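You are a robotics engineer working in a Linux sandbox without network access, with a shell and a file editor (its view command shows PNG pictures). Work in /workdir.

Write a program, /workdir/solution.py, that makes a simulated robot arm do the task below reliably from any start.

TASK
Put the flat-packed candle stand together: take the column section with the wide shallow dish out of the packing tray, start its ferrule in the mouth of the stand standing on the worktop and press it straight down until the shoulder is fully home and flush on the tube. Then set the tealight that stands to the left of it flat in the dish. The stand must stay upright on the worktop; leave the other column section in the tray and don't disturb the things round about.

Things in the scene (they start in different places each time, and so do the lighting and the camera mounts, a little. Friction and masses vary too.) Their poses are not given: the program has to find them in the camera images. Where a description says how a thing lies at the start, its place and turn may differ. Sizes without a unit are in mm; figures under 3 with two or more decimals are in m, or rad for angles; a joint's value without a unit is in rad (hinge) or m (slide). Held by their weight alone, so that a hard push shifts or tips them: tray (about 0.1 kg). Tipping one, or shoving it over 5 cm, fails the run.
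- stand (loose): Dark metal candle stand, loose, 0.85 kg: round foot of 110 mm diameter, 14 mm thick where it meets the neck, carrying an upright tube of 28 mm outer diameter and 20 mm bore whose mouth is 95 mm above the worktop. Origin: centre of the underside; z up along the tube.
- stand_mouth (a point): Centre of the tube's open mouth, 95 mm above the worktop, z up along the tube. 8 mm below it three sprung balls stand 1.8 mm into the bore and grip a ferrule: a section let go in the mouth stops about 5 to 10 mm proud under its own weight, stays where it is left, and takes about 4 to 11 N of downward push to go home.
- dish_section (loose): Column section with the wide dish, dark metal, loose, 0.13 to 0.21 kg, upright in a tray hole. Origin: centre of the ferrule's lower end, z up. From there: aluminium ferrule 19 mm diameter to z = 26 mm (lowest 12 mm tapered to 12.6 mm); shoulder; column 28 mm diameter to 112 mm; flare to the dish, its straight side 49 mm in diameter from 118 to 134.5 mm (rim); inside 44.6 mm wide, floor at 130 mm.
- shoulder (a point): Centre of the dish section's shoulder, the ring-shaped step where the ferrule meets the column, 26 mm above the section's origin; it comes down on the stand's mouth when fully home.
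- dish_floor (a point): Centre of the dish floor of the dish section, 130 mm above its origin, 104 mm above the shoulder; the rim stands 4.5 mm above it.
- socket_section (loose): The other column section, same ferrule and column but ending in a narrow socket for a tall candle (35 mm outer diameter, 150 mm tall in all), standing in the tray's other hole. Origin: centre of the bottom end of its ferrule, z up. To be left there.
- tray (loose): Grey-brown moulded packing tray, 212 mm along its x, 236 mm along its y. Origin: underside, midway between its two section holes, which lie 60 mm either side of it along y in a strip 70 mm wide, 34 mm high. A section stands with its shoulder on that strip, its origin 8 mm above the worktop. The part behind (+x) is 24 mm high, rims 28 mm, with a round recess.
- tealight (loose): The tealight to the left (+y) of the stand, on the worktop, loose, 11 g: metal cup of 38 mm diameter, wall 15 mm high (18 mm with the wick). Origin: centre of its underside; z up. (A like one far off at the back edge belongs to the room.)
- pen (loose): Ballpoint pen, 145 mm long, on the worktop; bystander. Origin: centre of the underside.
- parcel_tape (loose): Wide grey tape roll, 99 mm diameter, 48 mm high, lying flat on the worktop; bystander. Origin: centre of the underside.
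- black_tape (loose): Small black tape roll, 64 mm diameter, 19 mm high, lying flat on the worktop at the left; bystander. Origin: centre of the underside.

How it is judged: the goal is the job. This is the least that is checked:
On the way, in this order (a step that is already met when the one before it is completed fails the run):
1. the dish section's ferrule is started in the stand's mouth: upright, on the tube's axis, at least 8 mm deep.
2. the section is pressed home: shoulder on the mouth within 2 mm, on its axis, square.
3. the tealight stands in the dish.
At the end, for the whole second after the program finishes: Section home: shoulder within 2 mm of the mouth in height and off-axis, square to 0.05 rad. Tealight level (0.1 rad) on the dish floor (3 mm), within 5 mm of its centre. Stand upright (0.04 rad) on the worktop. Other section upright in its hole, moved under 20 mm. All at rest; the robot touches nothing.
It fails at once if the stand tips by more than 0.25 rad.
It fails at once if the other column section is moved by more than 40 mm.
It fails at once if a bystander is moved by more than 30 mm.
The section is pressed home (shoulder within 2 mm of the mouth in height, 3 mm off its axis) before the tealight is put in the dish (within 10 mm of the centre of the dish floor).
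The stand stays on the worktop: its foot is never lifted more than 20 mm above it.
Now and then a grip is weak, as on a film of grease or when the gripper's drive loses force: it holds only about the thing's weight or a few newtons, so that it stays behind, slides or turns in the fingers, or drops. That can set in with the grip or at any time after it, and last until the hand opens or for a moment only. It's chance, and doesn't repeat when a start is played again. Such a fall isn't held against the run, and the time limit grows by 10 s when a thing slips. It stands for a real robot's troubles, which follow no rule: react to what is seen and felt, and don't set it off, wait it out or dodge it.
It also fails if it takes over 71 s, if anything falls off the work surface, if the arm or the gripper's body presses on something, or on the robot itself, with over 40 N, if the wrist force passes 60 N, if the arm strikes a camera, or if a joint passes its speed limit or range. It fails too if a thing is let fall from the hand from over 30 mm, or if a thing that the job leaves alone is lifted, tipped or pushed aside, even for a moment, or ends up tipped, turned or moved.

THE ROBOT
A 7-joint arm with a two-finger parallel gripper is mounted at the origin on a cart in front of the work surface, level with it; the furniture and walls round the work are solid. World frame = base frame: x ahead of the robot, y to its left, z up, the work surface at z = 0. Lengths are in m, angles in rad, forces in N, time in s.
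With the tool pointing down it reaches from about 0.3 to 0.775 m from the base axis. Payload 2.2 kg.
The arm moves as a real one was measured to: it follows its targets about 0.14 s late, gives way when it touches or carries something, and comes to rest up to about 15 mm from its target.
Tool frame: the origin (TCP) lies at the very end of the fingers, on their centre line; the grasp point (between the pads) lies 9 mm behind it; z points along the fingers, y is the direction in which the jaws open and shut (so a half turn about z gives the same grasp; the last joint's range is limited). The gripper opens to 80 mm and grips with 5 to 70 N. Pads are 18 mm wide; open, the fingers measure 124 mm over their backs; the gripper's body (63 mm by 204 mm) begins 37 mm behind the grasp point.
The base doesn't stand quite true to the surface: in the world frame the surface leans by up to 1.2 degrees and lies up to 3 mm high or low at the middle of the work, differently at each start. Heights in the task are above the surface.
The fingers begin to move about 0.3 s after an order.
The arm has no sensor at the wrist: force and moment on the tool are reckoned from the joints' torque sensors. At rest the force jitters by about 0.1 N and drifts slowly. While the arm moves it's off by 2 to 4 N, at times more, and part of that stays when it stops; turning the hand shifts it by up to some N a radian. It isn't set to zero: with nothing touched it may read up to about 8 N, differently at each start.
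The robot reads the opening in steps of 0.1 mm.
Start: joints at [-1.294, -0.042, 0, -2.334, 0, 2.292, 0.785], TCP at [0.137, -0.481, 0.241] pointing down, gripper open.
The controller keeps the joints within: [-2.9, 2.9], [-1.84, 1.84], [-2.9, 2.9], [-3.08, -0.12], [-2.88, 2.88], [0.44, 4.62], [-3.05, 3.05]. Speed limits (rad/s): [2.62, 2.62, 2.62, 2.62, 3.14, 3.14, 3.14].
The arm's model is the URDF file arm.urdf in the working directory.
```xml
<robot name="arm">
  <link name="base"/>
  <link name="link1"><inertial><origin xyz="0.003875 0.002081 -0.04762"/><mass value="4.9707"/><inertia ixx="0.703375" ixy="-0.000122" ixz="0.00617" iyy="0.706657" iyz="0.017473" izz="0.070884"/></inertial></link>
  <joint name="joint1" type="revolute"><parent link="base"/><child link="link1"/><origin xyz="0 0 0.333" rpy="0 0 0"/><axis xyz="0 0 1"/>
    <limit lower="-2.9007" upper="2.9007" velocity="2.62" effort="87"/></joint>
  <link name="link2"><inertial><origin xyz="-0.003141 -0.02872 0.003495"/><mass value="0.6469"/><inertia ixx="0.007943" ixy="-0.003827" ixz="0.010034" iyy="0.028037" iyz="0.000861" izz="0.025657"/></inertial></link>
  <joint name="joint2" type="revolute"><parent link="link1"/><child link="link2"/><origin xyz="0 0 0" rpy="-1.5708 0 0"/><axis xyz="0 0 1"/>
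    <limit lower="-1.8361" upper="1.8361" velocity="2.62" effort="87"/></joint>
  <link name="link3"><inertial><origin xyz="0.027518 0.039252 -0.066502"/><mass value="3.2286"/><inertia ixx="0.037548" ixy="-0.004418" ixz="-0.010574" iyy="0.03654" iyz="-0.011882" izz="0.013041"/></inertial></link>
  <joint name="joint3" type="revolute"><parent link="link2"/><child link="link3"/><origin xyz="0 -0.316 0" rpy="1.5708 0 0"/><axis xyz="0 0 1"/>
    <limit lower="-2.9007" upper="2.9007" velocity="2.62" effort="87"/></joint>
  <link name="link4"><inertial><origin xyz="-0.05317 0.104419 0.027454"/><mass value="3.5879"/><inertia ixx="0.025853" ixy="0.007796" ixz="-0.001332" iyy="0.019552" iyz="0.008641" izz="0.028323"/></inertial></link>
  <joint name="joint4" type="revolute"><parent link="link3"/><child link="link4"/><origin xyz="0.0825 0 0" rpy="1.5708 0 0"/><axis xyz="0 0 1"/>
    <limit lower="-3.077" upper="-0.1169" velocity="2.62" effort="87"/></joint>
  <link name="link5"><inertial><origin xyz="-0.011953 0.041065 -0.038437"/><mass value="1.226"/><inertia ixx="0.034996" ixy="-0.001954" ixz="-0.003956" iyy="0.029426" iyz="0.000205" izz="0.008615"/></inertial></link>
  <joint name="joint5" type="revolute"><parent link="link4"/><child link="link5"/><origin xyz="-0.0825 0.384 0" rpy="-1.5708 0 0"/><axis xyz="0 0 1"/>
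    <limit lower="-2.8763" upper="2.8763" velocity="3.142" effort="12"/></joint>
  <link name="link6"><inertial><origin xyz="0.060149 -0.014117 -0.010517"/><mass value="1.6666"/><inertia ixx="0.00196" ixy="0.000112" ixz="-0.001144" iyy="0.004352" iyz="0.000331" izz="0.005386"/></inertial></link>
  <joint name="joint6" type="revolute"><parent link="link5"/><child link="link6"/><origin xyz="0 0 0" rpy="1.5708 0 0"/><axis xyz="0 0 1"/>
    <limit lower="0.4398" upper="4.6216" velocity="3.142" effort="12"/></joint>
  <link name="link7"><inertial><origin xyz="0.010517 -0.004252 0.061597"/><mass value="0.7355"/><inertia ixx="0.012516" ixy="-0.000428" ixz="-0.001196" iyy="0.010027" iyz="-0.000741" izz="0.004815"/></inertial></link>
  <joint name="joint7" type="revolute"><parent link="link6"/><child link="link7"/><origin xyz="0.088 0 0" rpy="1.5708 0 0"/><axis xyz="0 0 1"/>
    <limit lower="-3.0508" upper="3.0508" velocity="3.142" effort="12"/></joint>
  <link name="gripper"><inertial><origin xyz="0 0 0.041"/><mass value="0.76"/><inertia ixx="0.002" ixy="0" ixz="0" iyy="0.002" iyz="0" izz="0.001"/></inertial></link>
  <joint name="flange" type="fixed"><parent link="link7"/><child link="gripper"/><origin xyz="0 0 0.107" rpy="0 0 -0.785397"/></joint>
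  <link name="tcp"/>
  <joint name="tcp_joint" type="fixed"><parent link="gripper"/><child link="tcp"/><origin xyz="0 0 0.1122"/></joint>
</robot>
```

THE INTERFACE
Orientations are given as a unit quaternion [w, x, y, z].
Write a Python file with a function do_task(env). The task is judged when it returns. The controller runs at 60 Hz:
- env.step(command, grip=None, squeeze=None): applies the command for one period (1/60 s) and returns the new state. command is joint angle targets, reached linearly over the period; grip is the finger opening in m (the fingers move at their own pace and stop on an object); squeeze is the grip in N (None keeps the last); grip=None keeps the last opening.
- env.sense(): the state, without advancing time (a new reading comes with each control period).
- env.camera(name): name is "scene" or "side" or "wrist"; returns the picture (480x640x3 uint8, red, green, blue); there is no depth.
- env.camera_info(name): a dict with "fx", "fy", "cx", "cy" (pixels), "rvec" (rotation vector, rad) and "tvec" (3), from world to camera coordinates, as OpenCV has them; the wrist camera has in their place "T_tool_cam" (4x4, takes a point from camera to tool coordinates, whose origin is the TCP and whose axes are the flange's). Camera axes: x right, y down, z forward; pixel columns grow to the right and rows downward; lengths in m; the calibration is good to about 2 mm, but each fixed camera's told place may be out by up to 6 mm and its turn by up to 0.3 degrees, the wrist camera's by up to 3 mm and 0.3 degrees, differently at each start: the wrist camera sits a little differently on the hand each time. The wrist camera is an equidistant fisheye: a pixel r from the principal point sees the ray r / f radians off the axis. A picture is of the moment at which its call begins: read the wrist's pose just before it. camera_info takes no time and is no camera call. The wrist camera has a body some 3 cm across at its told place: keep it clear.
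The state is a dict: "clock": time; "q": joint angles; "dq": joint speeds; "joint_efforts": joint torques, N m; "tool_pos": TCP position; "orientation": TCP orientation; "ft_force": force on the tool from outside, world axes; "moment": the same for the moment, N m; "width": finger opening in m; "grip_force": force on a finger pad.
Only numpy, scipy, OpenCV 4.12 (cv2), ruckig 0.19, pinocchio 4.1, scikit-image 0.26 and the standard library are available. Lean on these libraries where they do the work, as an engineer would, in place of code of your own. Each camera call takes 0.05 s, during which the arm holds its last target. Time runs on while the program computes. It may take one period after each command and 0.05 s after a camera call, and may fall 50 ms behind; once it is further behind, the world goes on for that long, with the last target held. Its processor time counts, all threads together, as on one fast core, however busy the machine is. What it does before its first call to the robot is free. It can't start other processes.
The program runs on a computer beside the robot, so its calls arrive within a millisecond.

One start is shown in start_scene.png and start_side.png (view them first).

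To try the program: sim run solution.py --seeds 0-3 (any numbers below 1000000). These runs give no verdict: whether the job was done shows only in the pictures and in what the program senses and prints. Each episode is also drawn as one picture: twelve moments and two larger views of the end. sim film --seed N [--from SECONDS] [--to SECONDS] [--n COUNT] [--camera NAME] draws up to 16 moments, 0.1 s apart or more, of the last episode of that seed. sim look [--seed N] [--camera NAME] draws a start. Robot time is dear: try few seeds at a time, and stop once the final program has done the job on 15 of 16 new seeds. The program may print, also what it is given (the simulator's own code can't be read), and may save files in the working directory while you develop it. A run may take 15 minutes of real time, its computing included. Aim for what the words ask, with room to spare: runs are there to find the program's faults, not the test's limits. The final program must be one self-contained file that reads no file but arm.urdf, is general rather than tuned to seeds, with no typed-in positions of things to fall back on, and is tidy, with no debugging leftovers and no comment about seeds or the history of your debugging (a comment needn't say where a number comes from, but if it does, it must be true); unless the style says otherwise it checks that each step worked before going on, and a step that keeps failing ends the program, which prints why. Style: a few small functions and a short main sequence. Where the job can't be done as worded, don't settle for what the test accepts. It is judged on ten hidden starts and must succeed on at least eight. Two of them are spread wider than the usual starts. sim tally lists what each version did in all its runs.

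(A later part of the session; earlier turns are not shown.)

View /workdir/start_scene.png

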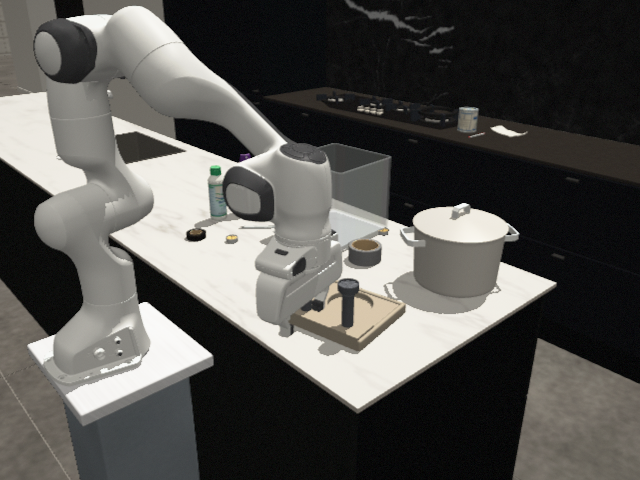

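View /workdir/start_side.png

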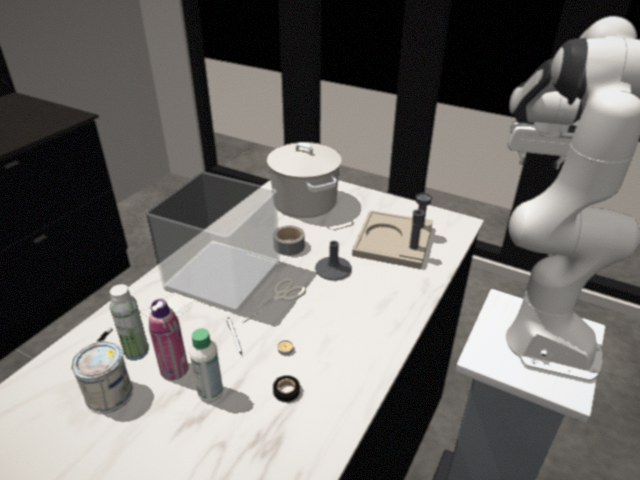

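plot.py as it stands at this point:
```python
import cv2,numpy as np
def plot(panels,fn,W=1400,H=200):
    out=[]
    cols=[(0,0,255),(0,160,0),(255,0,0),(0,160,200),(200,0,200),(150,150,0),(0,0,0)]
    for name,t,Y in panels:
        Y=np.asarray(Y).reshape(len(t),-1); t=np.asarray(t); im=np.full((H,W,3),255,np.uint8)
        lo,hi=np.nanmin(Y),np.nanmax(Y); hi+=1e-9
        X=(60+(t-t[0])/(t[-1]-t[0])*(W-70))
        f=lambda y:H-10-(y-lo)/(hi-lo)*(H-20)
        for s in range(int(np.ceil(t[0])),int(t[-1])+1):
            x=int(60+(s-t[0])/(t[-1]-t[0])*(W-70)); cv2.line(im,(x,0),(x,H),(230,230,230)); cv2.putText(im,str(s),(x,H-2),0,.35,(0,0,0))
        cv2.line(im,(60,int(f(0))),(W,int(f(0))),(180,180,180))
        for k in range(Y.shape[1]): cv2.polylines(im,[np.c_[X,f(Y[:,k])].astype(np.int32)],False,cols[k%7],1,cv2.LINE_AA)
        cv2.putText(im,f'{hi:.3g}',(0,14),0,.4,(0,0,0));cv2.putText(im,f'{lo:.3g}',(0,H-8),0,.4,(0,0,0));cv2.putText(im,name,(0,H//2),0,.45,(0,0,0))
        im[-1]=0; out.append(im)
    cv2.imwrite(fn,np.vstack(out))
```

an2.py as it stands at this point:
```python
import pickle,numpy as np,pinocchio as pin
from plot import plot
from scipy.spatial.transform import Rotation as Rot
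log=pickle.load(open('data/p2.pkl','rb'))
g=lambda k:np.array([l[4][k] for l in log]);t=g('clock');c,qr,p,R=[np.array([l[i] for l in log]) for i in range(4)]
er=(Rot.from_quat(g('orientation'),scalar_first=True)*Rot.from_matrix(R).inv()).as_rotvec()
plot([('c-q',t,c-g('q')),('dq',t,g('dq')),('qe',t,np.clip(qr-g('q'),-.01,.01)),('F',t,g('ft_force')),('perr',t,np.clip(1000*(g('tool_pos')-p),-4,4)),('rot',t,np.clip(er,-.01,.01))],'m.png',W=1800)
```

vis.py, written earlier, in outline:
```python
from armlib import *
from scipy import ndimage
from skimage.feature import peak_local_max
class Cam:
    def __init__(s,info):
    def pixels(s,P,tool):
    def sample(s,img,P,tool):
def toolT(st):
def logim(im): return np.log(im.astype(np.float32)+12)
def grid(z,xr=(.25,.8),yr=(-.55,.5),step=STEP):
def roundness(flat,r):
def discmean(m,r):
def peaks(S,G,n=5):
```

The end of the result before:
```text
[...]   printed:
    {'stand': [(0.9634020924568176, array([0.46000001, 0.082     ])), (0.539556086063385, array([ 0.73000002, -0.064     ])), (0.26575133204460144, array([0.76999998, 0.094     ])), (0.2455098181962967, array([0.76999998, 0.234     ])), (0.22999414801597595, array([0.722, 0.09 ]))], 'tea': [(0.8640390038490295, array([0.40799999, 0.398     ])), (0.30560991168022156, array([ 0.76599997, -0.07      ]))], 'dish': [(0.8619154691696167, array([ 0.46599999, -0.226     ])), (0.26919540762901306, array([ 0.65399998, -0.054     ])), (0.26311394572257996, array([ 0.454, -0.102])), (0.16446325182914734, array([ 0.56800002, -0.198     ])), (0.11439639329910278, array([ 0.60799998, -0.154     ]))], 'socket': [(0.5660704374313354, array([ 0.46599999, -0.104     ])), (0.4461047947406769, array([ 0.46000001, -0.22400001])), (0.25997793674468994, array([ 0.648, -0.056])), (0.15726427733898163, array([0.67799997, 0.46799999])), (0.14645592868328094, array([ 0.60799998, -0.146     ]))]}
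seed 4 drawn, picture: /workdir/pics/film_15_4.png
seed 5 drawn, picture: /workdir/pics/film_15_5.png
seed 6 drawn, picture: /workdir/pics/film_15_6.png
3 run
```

```bash
cd /workdir; ls data; cat > an2.py <<'E'
import pickle,sys,numpy as np
from plot import plot
from scipy.spatial.transform import Rotation as Rot
log=pickle.load(open(sys.argv[1],'rb'))[1]
g=lambda k:np.array([l[4][k] for l in log]);t=g('clock');c,qr,p,R=[np.array([l[i] for l in log]) for i in range(4)]
er=(Rot.from_quat(g('orientation'),scalar_first=True)*Rot.from_matrix(R).inv()).as_rotvec()
plot([('dq',t,g('dq')),('qe',t,np.clip(qr-g('q'),-.01,.01)),('F',t,g('ft_force')),('perr',t,np.clip(1000*(g('tool_pos')-p),-4,4)),('rot',t,np.clip(er,-.01,.01)),('w',t,np.c_[g('width')*1000,g('grip_force')])],'m.png',W=1800)
E
python3 an2.py $(ls data/p4*|tail -1); python3 -c "
import cv2,numpy as np,pickle,glob
for k,f in enumerate(sorted(glob.glob('data/p4*'))):
  d=pickle.load(open(f,'rb'));print(f,d[3]['stand'][0])
  im=[s[2][...,::-1] for s in d[2][2:]];im+=[im[0]*0]
  cv2.imwrite(f'm{k}.png',np.vstack([np.hstack(im[i:i+3]) for i in range(0,15,3)]))
"
```

View /workdir/m.png

View /workdir/m0.png

```text
p1_0.pkl
p1_1.pkl
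p2.pkl
p3_04.pkl
p3_05.pkl
p3_06.pkl
p3_07.pkl
p3_08.pkl
p3_09.pkl
p3_10.pkl
p3_11.pkl
p4_12.pkl
p4_13.pkl
p4_14.pkl
x.npy
data/p4_12.pkl (0.9619472622871399, array([ 0.55199999, -0.008     ]))
data/p4_13.pkl (0.9570899605751038, array([ 0.62800002, -0.052     ]))
data/p4_14.pkl (0.9634020924568176, array([0.46000001, 0.082     ]))
```

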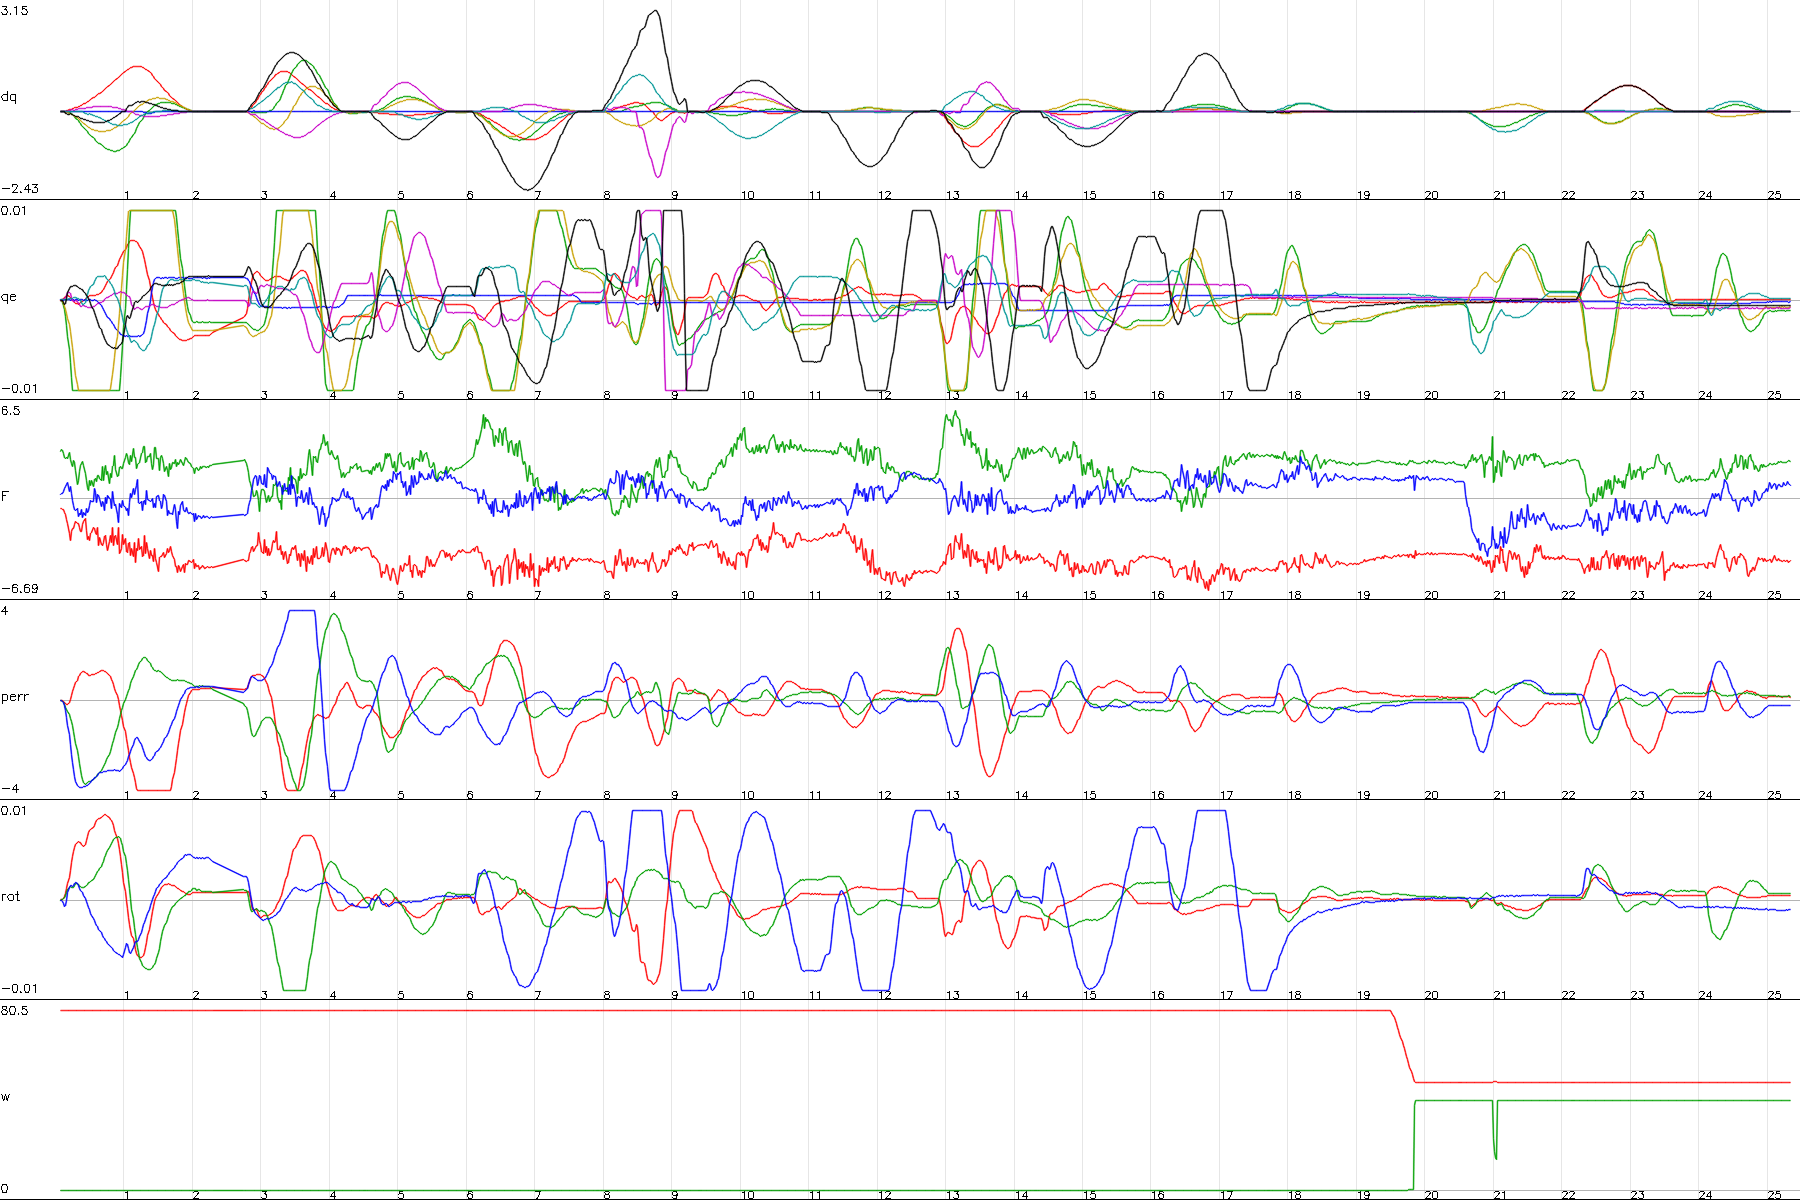

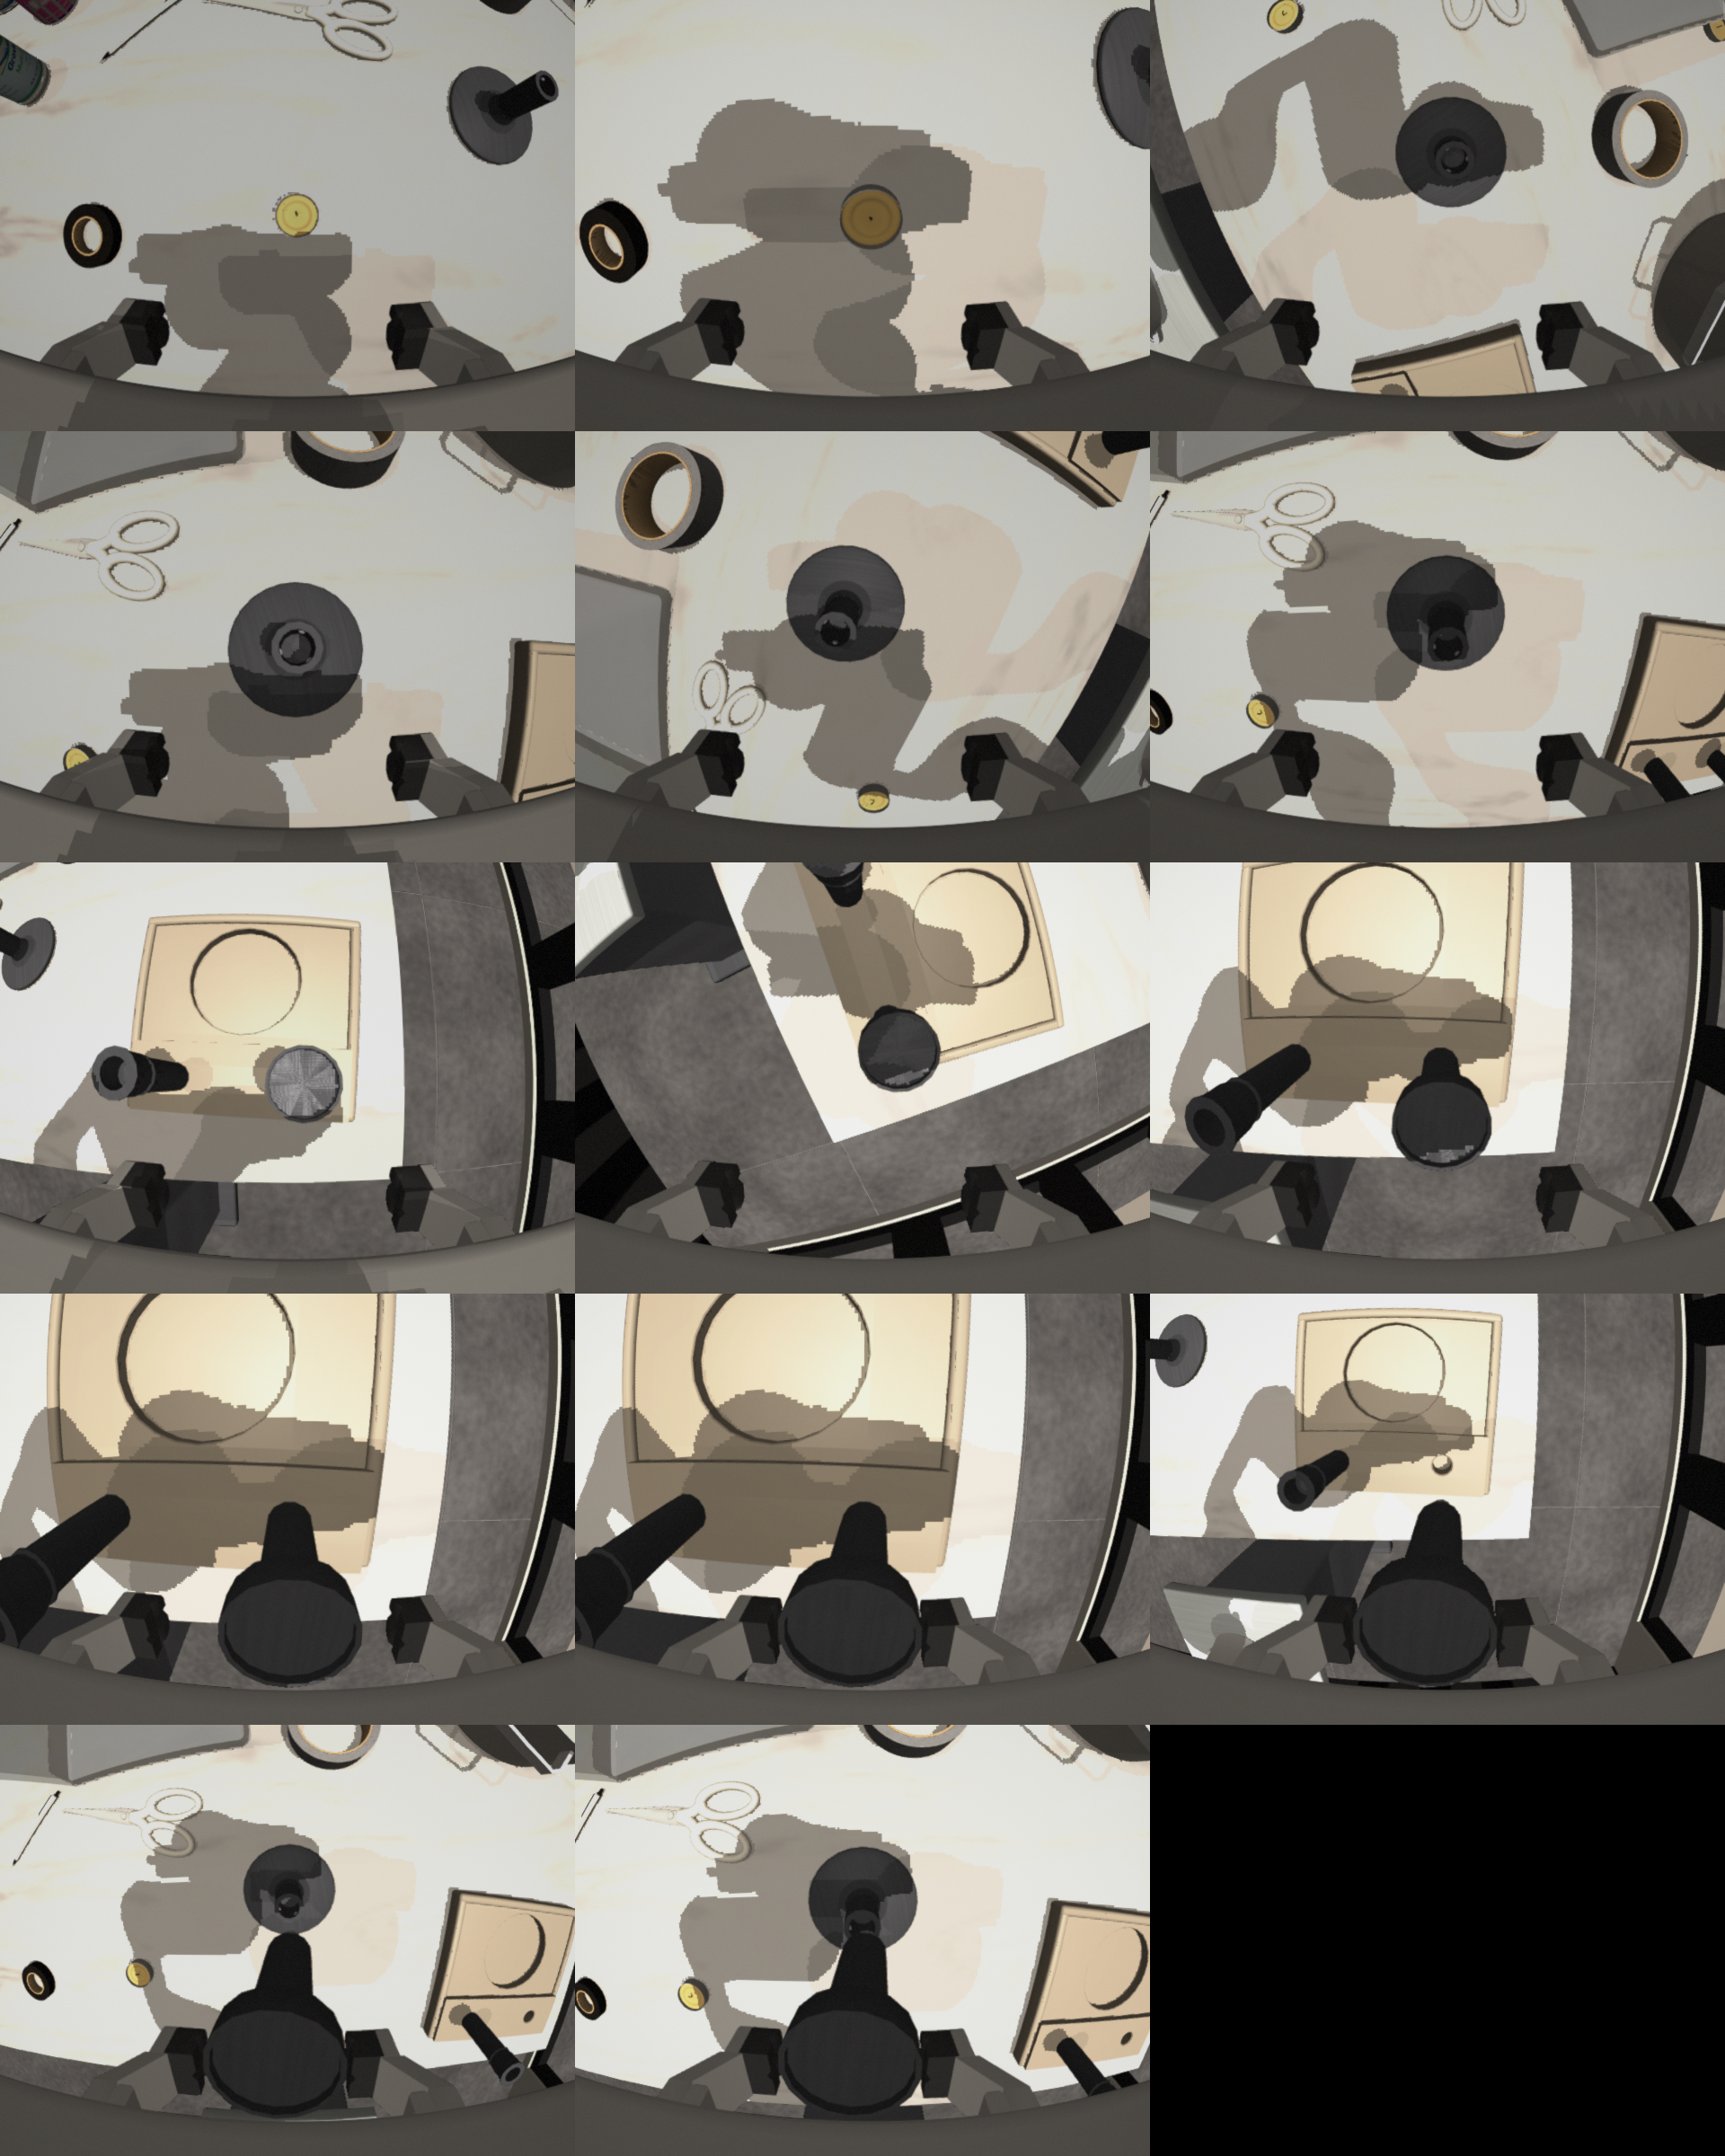

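```bash
cd /workdir; cat > zoom.py <<'E'
from vis import *
import glob
rows=[]
for f in sorted(glob.glob('data/p4*')):
    info,_,shots,o=pickle.load(open(f,'rb'));cam=Cam(info['wrist']);r=[]
    for k,n,z,h in [(2,'tea',.01,35),(3,'tea',.01,45),(2,'stand',.04,75),(6,'stand',.04,85),(9,'dish',.13,70)]:
        u=cam.pixels(np.r_[o[n][0][1],z],toolT(shots[k][1]));c=cv2.getRectSubPix(shots[k][2],(2*h,2*h),tuple(np.round(u)+.5))
        r.append(cv2.resize((255*(c/255.)**.7).astype(np.uint8),(360,360),interpolation=cv2.INTER_CUBIC)[...,::-1])
    rows.append(np.hstack(r))
cv2.imwrite('m.png',np.vstack(rows))
E
python3 zoom.py
```

View /workdir/m.png

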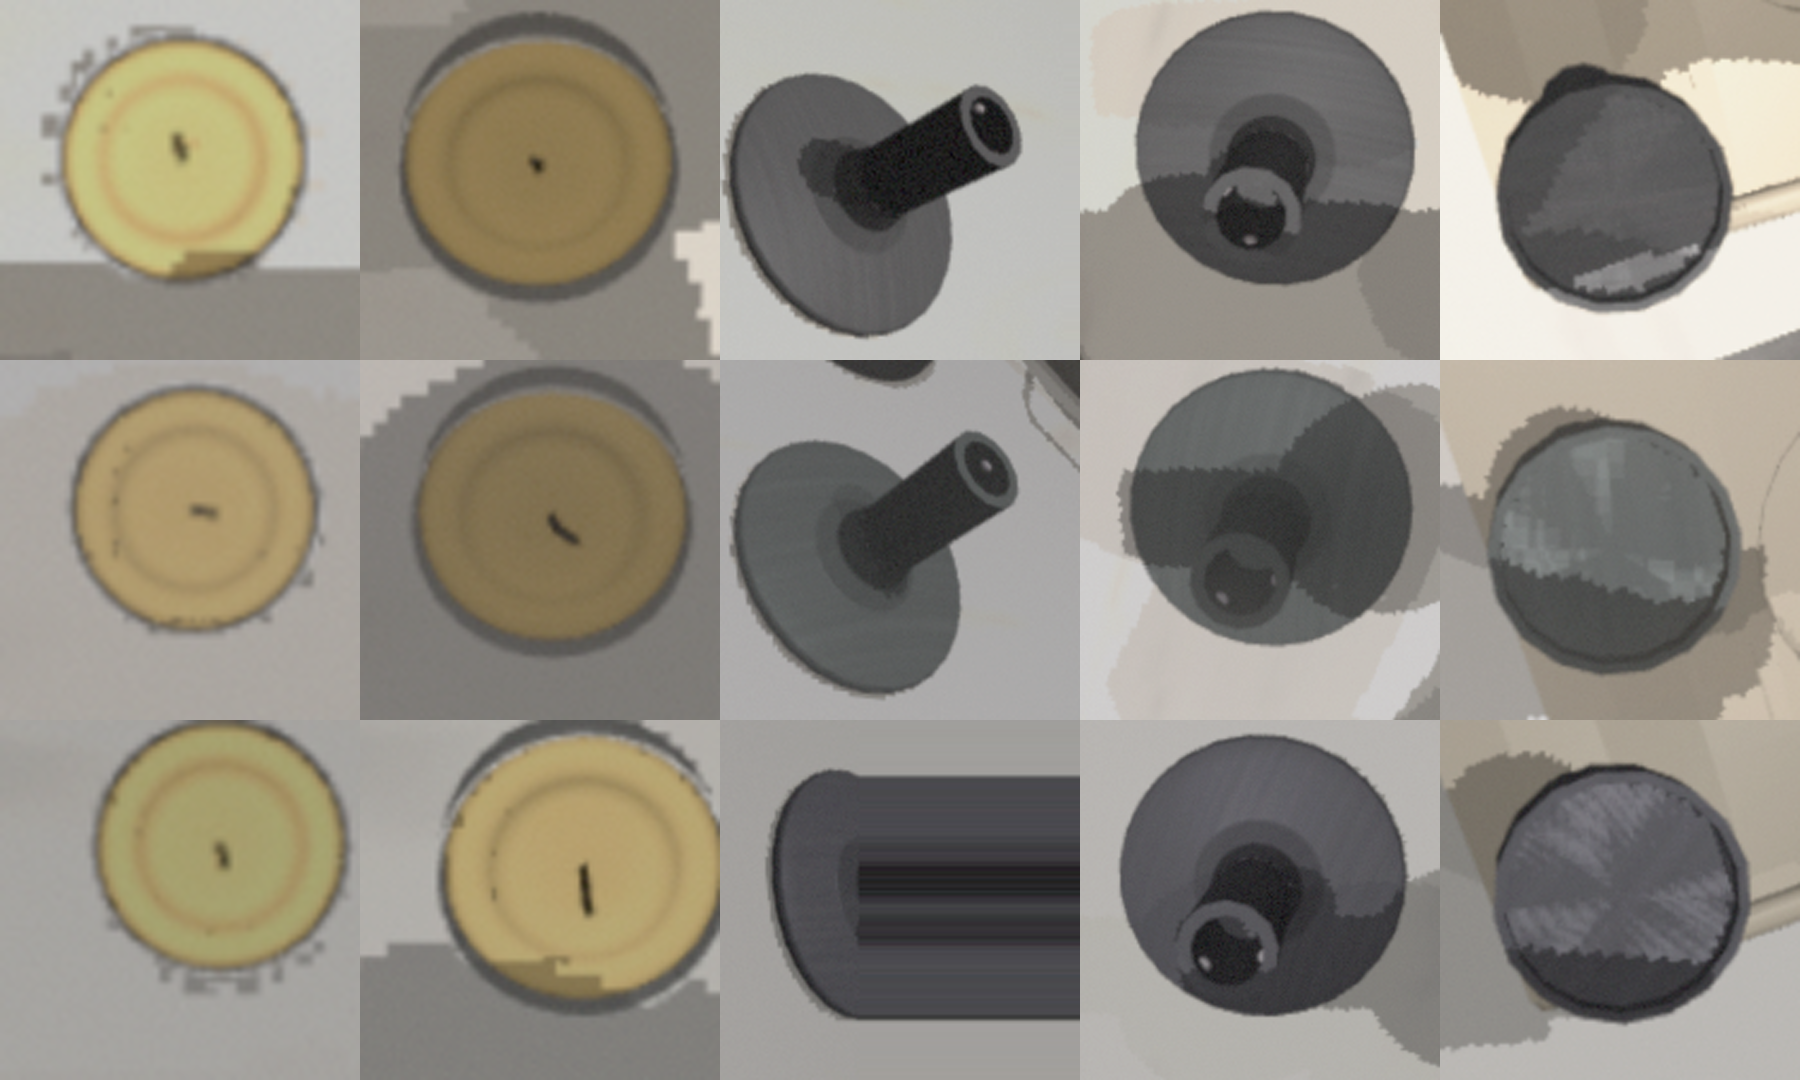

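```bash
cd /workdir; cat > fit.py <<'E'
from vis import *
from scipy.optimize import least_squares
def solid(*pieces):
    a=np.linspace(0,2*np.pi,48,endpoint=False)
    return [np.vstack([np.c_[r*np.cos(a),r*np.sin(a),np.full_like(a,z)] for r,z in p])/1000 for p in pieces]
def shapes(fz=5,dr=24.3,tr=18.2):
  return dict(stand=solid([(55,0),(55,fz),(20,14)],[(14,14),(14,95)]),
    dish=solid([(14,26),(14,112)],[(14,112),(dr,118),(dr,134.5)]),tea=solid([(tr,13.5)]))
def se3(v):
    T=np.eye(4);T[:3,:3]=pin.exp3(np.array(v[3:6],float));T[:3,3]=v[:3];return T
def project(cam,P,T):
    p=P@T[:3,:3].T+T[:3,3];r=np.hypot(p[...,0],p[...,1])+1e-12
    return cam.c+cam.f*p[...,:2]*(np.arctan2(r,p[...,2])/r)[...,None]
def outline(cam,shape,T):
    hulls=[p[cv2.convexHull(project(cam,p,T).astype(np.float32),returnPoints=False)[:,0]] for p in shape]
    out=[]
    for h in hulls:
        h=np.vstack([h,h[:1]]);s=np.r_[0,np.cumsum(np.linalg.norm(np.diff(project(cam,h,T),axis=0),axis=1))]
        at=lambda d:np.array([np.interp(np.arange(0,s[-1],4.)+d,s,c,period=s[-1]) for c in h.T]).T
        P=at(0);t=project(cam,at(1),T)-project(cam,at(-1),T);n=np.c_[t[:,1],-t[:,0]]/np.linalg.norm(t,axis=1)[:,None]
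        out.append((P,n))
    mask=np.zeros((480,640),np.uint8)
    for P,_ in out:cv2.fillPoly(mask,[np.round(project(cam,P,T)).astype(np.int32)],1)
    mask[330:,:235]=mask[330:,385:]=mask[425:]=1
    P,n=map(np.vstack,zip(*out));u=project(cam,P,T)+2.5*n
    ok=ndimage.map_coordinates(mask,u.T[::-1],order=0,cval=1)==0
    return P[ok],n[ok]
def edges(cam,img,P,n,T,reach):
    d=np.arange(-reach-.5,reach+.6,.25);u=project(cam,P,T)
    prof=cv2.remap(img,(u[:,None]+n[:,None]*d[:,None]).astype(np.float32),None,cv2.INTER_CUBIC)
    g=ndimage.gaussian_filter1d(prof,2.5,axis=1,order=1,mode='nearest')*4
    k=g.argmax(1);i=np.arange(len(k));ok=(k>1)&(k<len(d)-2)&(g[i,k]>4)
    k=np.clip(k,1,len(d)-2);a,b,c=g[i,k-1],g[i,k],g[i,k+1]
    off=d[k]+.125*(a-c)/np.minimum(a-2*b+c,-1e-6)
    return P[ok],n[ok],(u+n*off[:,None])[ok],ok.mean()
def chan(im,name):
    f=im.astype(np.float32)
    return f[...,2]-.5*(f[...,0]+f[...,1]) if name=='tea' else f.mean(2)
if __name__=='__main__':
  import glob,copy
  np.set_printoptions(precision=2,suppress=True,linewidth=200)
  for f in sorted(glob.glob('data/p4*')):
    info,_,shots,o=pickle.load(open(f,'rb'));cam=Cam(info['wrist']);S=shapes();names=['stand','dish','tea'];z0=dict(stand=0,dish=.008,tea=0)
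    allv=[(n,k) for k in (1,) for n in names]+[('tea',2),('tea',3),('stand',2),('stand',4),('stand',5),('stand',6),('stand',7),('dish',8),('dish',9),('dish',10),('dish',11)]
    def run(views,extra=False,show=False):
        x0=np.r_[np.zeros(9),np.concatenate([o[n][0][1] for n in names]),0,0,0,0,0];sig=np.r_[[.002]*3,[.004]*3,.003,.015,.015,[.02]*6,.5,np.array([.01,3,3,.02])*(1 if extra else 1e-5)]
        def Ts(x):
            m=cam.mount@se3(x[:6]);W=se3([.5,0,x[6],x[7],x[8],0])
            return [np.linalg.inv(toolT(shots[k][1])@m)@W@se3([x[9+2*names.index(n)]-.5,x[10+2*names.index(n)],z0[n],0,0,0]) for n,k in views]
        def C(x):
            c=copy.copy(cam);c.f=cam.f*(1+x[16])*[1,1+x[19]*0];c.c=cam.c+x[17:19];return c
        x=x0.copy();t=time.process_time();imgs=[chan(shots[k][2],n) for n,k in views]
        for reach in(12,5,2.5,2):
            E=[]
            for (n,k),T,im in zip(views,Ts(x),imgs):
                P,nn=outline(C(x),S[n],T);E.append(edges(C(x),im,P,nn,T,reach) if len(P) else (P,nn,nn,0))
            def R(x):
                c=C(x);return [((project(c,P,T)-u)*nn).sum(1)+x[15] for (P,nn,u,_),T in zip(E,Ts(x))]
            def res(y):
                r=np.concatenate(R(x0+y*sig));s=reach/5
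                return np.r_[np.sign(r)*s*np.sqrt(np.log1p((r/s)**2)),y]
            y=least_squares(res,(x-x0)/sig,max_nfev=4,method='trf',diff_step=None).x;x=x0+y*sig
        W=se3([.5,0,x[6],x[7],x[8],0]);pt=lambda i,z:(W@[x[9+2*i]-.5,x[10+2*i],z,1])[:3]*1000
        print('mount',x[:6]*1000,'plane',x[6:9]*1000,'mouth',pt(0,.095),'dish',pt(1,.14),'tea',pt(2,0),x[15:19]*[1,100,1,1],round(time.process_time()-t,2))
        if show:
            for v,r,e in zip(views,R(x),E):
                if len(r):print('    ',v,len(r),round(e[3],2),np.median(r).round(2),np.median(abs(r)).round(2),np.std(r).round(2))
    print(f);run(allv,show=True);run(allv,True)
    run([v for v in allv if v[1] in(1,2,4,9,10)]);run([v for v in allv if v[1] in(1,4,10)]);run([v for v in allv if v[1] in(1,6,8,10)]);run([v for v in allv if v[1] in(1,2,6,9)])
E
OMP_NUM_THREADS=1 OPENBLAS_NUM_THREADS=1 python3 fit.py
```

```text
data/p4_12.pkl
mount [-1.29  4.25 -1.48  4.24 -0.98  1.98] plane [ 0.69 17.77  1.71] mouth [550.49  -8.68  95.47] dish [ 367.36 -385.29  134.1 ] tea [444.03 199.19   4.33] [-0.53  0.   -0.    0.  ] 0.67
     ('stand', 1) 54 1.0 -0.09 0.25 0.39
     ('dish', 1) 41 1.0 -0.25 0.45 0.76
     ('tea', 1) 18 1.0 -0.08 0.33 0.47
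     ('tea', 2) 38 1.0 0.35 0.35 0.22
     ('tea', 3) 49 0.92 0.53 0.53 0.73
     ('stand', 2) 99 1.0 -0.2 0.49 0.85
     ('stand', 4) 98 1.0 -0.09 0.14 0.18
     ('stand', 5) 119 1.0 0.1 0.43 0.52
     ('stand', 6) 104 1.0 -0.03 0.14 0.19
     ('stand', 7) 103 1.0 -0.03 0.45 0.51
     ('dish', 8) 63 0.91 0.26 1.0 1.12
     ('dish', 9) 77 1.0 -0.04 0.21 0.29
     ('dish', 10) 97 0.94 0.05 0.33 0.47
     ('dish', 11) 98 1.0 0.2 0.32 0.49
mount [-1.13  4.51 -3.43  1.17 -0.84  3.02] plane [ 0.31 15.5   1.25] mouth [550.44  -8.45  95.12] dish [ 367.44 -385.21  134.52] tea [444.   199.13   3.46] [-0.56  0.78  0.28  1.56] 0.73
mount [-1.51  3.67 -0.02  4.09 -0.12  3.5 ] plane [-0.24 17.98 -0.37] mouth [550.56  -8.62  94.64] dish [ 367.31 -385.25  132.81] tea [444.31 198.91   3.32] [-0.55 -0.   -0.    0.  ] 0.44
mount [-0.91  1.01 -0.63 -0.4  -2.02 -0.32] plane [-1.6  20.6   5.31] mouth [551.29  -7.65  92.99] dish [ 368.93 -385.61  131.18] tea [443.07 199.53   2.81] [-0.33 -0.    0.   -0.  ] 0.25
mount [-0.4   2.2  -1.95 -0.56  0.83 -1.53] plane [ 0.2  18.35  6.03] mouth [549.9   -9.59  94.74] dish [ 368.51 -386.51  133.93] tea [441.53 197.14   4.17] [-0.37  0.   -0.    0.  ] 0.34
mount [-2.85  3.12 -0.24  3.42  1.63  5.56] plane [-0.9  15.57 -1.35] mouth [550.93  -8.73  94.04] dish [ 366.58 -384.42  132.95] tea [444.78 199.7    2.14] [-0.48 -0.   -0.    0.  ] 0.35
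data/p4_13.pkl
mount [-0.49  3.21 -2.93  6.12 -0.51  6.78] plane [ 5.63 -4.38 11.63] mouth [628.84 -53.19  99.38] dish [ 485.73 -285.21  147.06] tea [498.71 150.34   4.99] [-0.38  0.   -0.    0.  ] 0.67
     ('stand', 1) 56 1.0 -0.18 0.32 0.43
     ('dish', 1) 40 1.0 -0.21 0.38 0.59
     ('tea', 1) 18 1.0 0.31 0.43 0.51
     ('tea', 2) 38 1.0 0.47 0.47 0.27
     ('tea', 3) 53 1.0 0.87 0.87 0.74
     ('stand', 2) 98 1.0 -0.06 0.36 0.91
     ('stand', 4) 99 1.0 -0.08 0.13 0.19
     ('stand', 5) 121 1.0 0.1 0.49 0.56
     ('stand', 6) 105 1.0 -0.1 0.18 0.23
     ('stand', 7) 104 1.0 -0.1 0.45 0.54
     ('dish', 8) 73 1.0 0.11 1.03 1.03
     ('dish', 9) 84 1.0 -0.11 0.24 0.35
     ('dish', 10) 110 1.0 0.18 0.31 0.37
     ('dish', 11) 82 1.0 -0.07 0.2 0.43
mount [-0.5   3.35 -3.59  2.98 -1.67  7.3 ] plane [ 5.52 -5.36 11.91] mouth [628.87 -53.1   99.28] dish [ 485.75 -285.14  147.23] tea [498.69 150.33   4.73] [-0.41  0.28 -0.43  1.4 ] 0.73
mount [-0.45  2.15 -0.3   5.32 -0.19  8.71] plane [ 3.35 -2.88 10.42] mouth [629.13 -53.33  97.16] dish [ 485.78 -285.39  144.32] tea [499.11 149.89   2.92] [-0.42  0.   -0.    0.  ] 0.46
mount [-0.95 -0.53 -0.45 -0.    0.81  4.08] plane [ 2.01 -3.01 15.54] mouth [629.44 -52.36  95.17] dish [ 487.12 -285.09  143.09] tea [497.38 150.37   1.6 ] [-0.2 -0.  -0.  -0. ] 0.19
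mount [-0.25  1.33 -2.67  1.32  2.56  1.88] plane [ 4.5  -4.79 13.79] mouth [628.12 -53.5   98.  ] dish [ 486.51 -286.    146.08] tea [495.91 148.73   3.85] [-0.23  0.   -0.    0.  ] 0.3
mount [-2.01  1.56 -0.63  4.98  1.3  12.7 ] plane [ 2.62 -9.04  5.99] mouth [629.11 -53.2   97.33] dish [ 484.87 -284.13  145.28] tea [499.95 150.91   1.25] [-0.43 -0.   -0.    0.  ] 0.31
data/p4_14.pkl
mount [-1.32  1.11  1.17  5.38 -0.82  7.19] plane [ 4.93  3.27 18.06] mouth [464.47  82.17 100.85] dish [ 465.39 -221.84  144.85] tea [415.1  393.21   7.75] [-0.48  0.    0.    0.  ] 0.65
     ('stand', 1) 56 1.0 -0.2 0.41 0.48
     ('dish', 1) 41 1.0 -0.16 0.52 0.68
     ('tea', 1) 15 1.0 0.26 0.64 0.6
     ('tea', 2) 39 1.0 0.27 0.27 0.22
     ('tea', 3) 55 1.0 0.82 0.82 0.57
     ('stand', 2) 37 0.97 1.1 1.24 1.03
     ('stand', 4) 100 1.0 -0.11 0.29 0.39
     ('stand', 5) 123 1.0 0.17 0.21 0.26
     ('stand', 6) 107 1.0 -0.1 0.16 0.23
     ('stand', 7) 106 1.0 -0.08 0.23 0.29
     ('dish', 8) 74 1.0 -0.15 1.18 1.15
     ('dish', 9) 85 1.0 -0.14 0.26 0.41
     ('dish', 10) 111 1.0 -0.05 0.25 0.37
     ('dish', 11) 95 1.0 -0.04 0.17 0.36
mount [-1.28  1.32 -0.97  1.44 -0.26  8.9 ] plane [ 5.11  1.13 16.15] mouth [464.21  82.4  100.8 ] dish [ 465.45 -221.74  145.44] tea [415.2  393.14   6.93] [-0.56  0.92  0.33  1.71] 0.76
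mount [-0.97  0.81  2.66  5.08 -1.51  8.25] plane [ 4.65  6.45 18.76] mouth [464.6   82.12 100.86] dish [ 465.49 -222.24  143.89] tea [415.22 392.93   8.78] [-0.66  0.    0.    0.  ] 0.43
mount [-2.48 -0.77  1.44  2.52  0.49  2.3 ] plane [ 3.31  2.97 21.25] mouth [464.09  83.78  99.34] dish [ 466.28 -221.02  143.4 ] tea [411.78 394.45   6.36] [-0.22 -0.   -0.    0.  ] 0.31
mount [-0.56 -0.33  0.77  3.25  1.23  2.08] plane [ 3.92  1.94 21.15] mouth [463.99  81.53  99.86] dish [ 466.24 -222.98  144.23] tea [411.67 392.26   6.55] [-0.2  0.  -0.   0. ] 0.33
mount [-2.02  0.01  2.17  3.58 -0.37 10.09] plane [ 7.01  6.47 13.8 ] mouth [464.54  81.12 103.04] dish [ 464.9  -220.87  146.09] tea [415.71 393.73  10.72] [-1.09  0.   -0.    0.  ] 0.37
```

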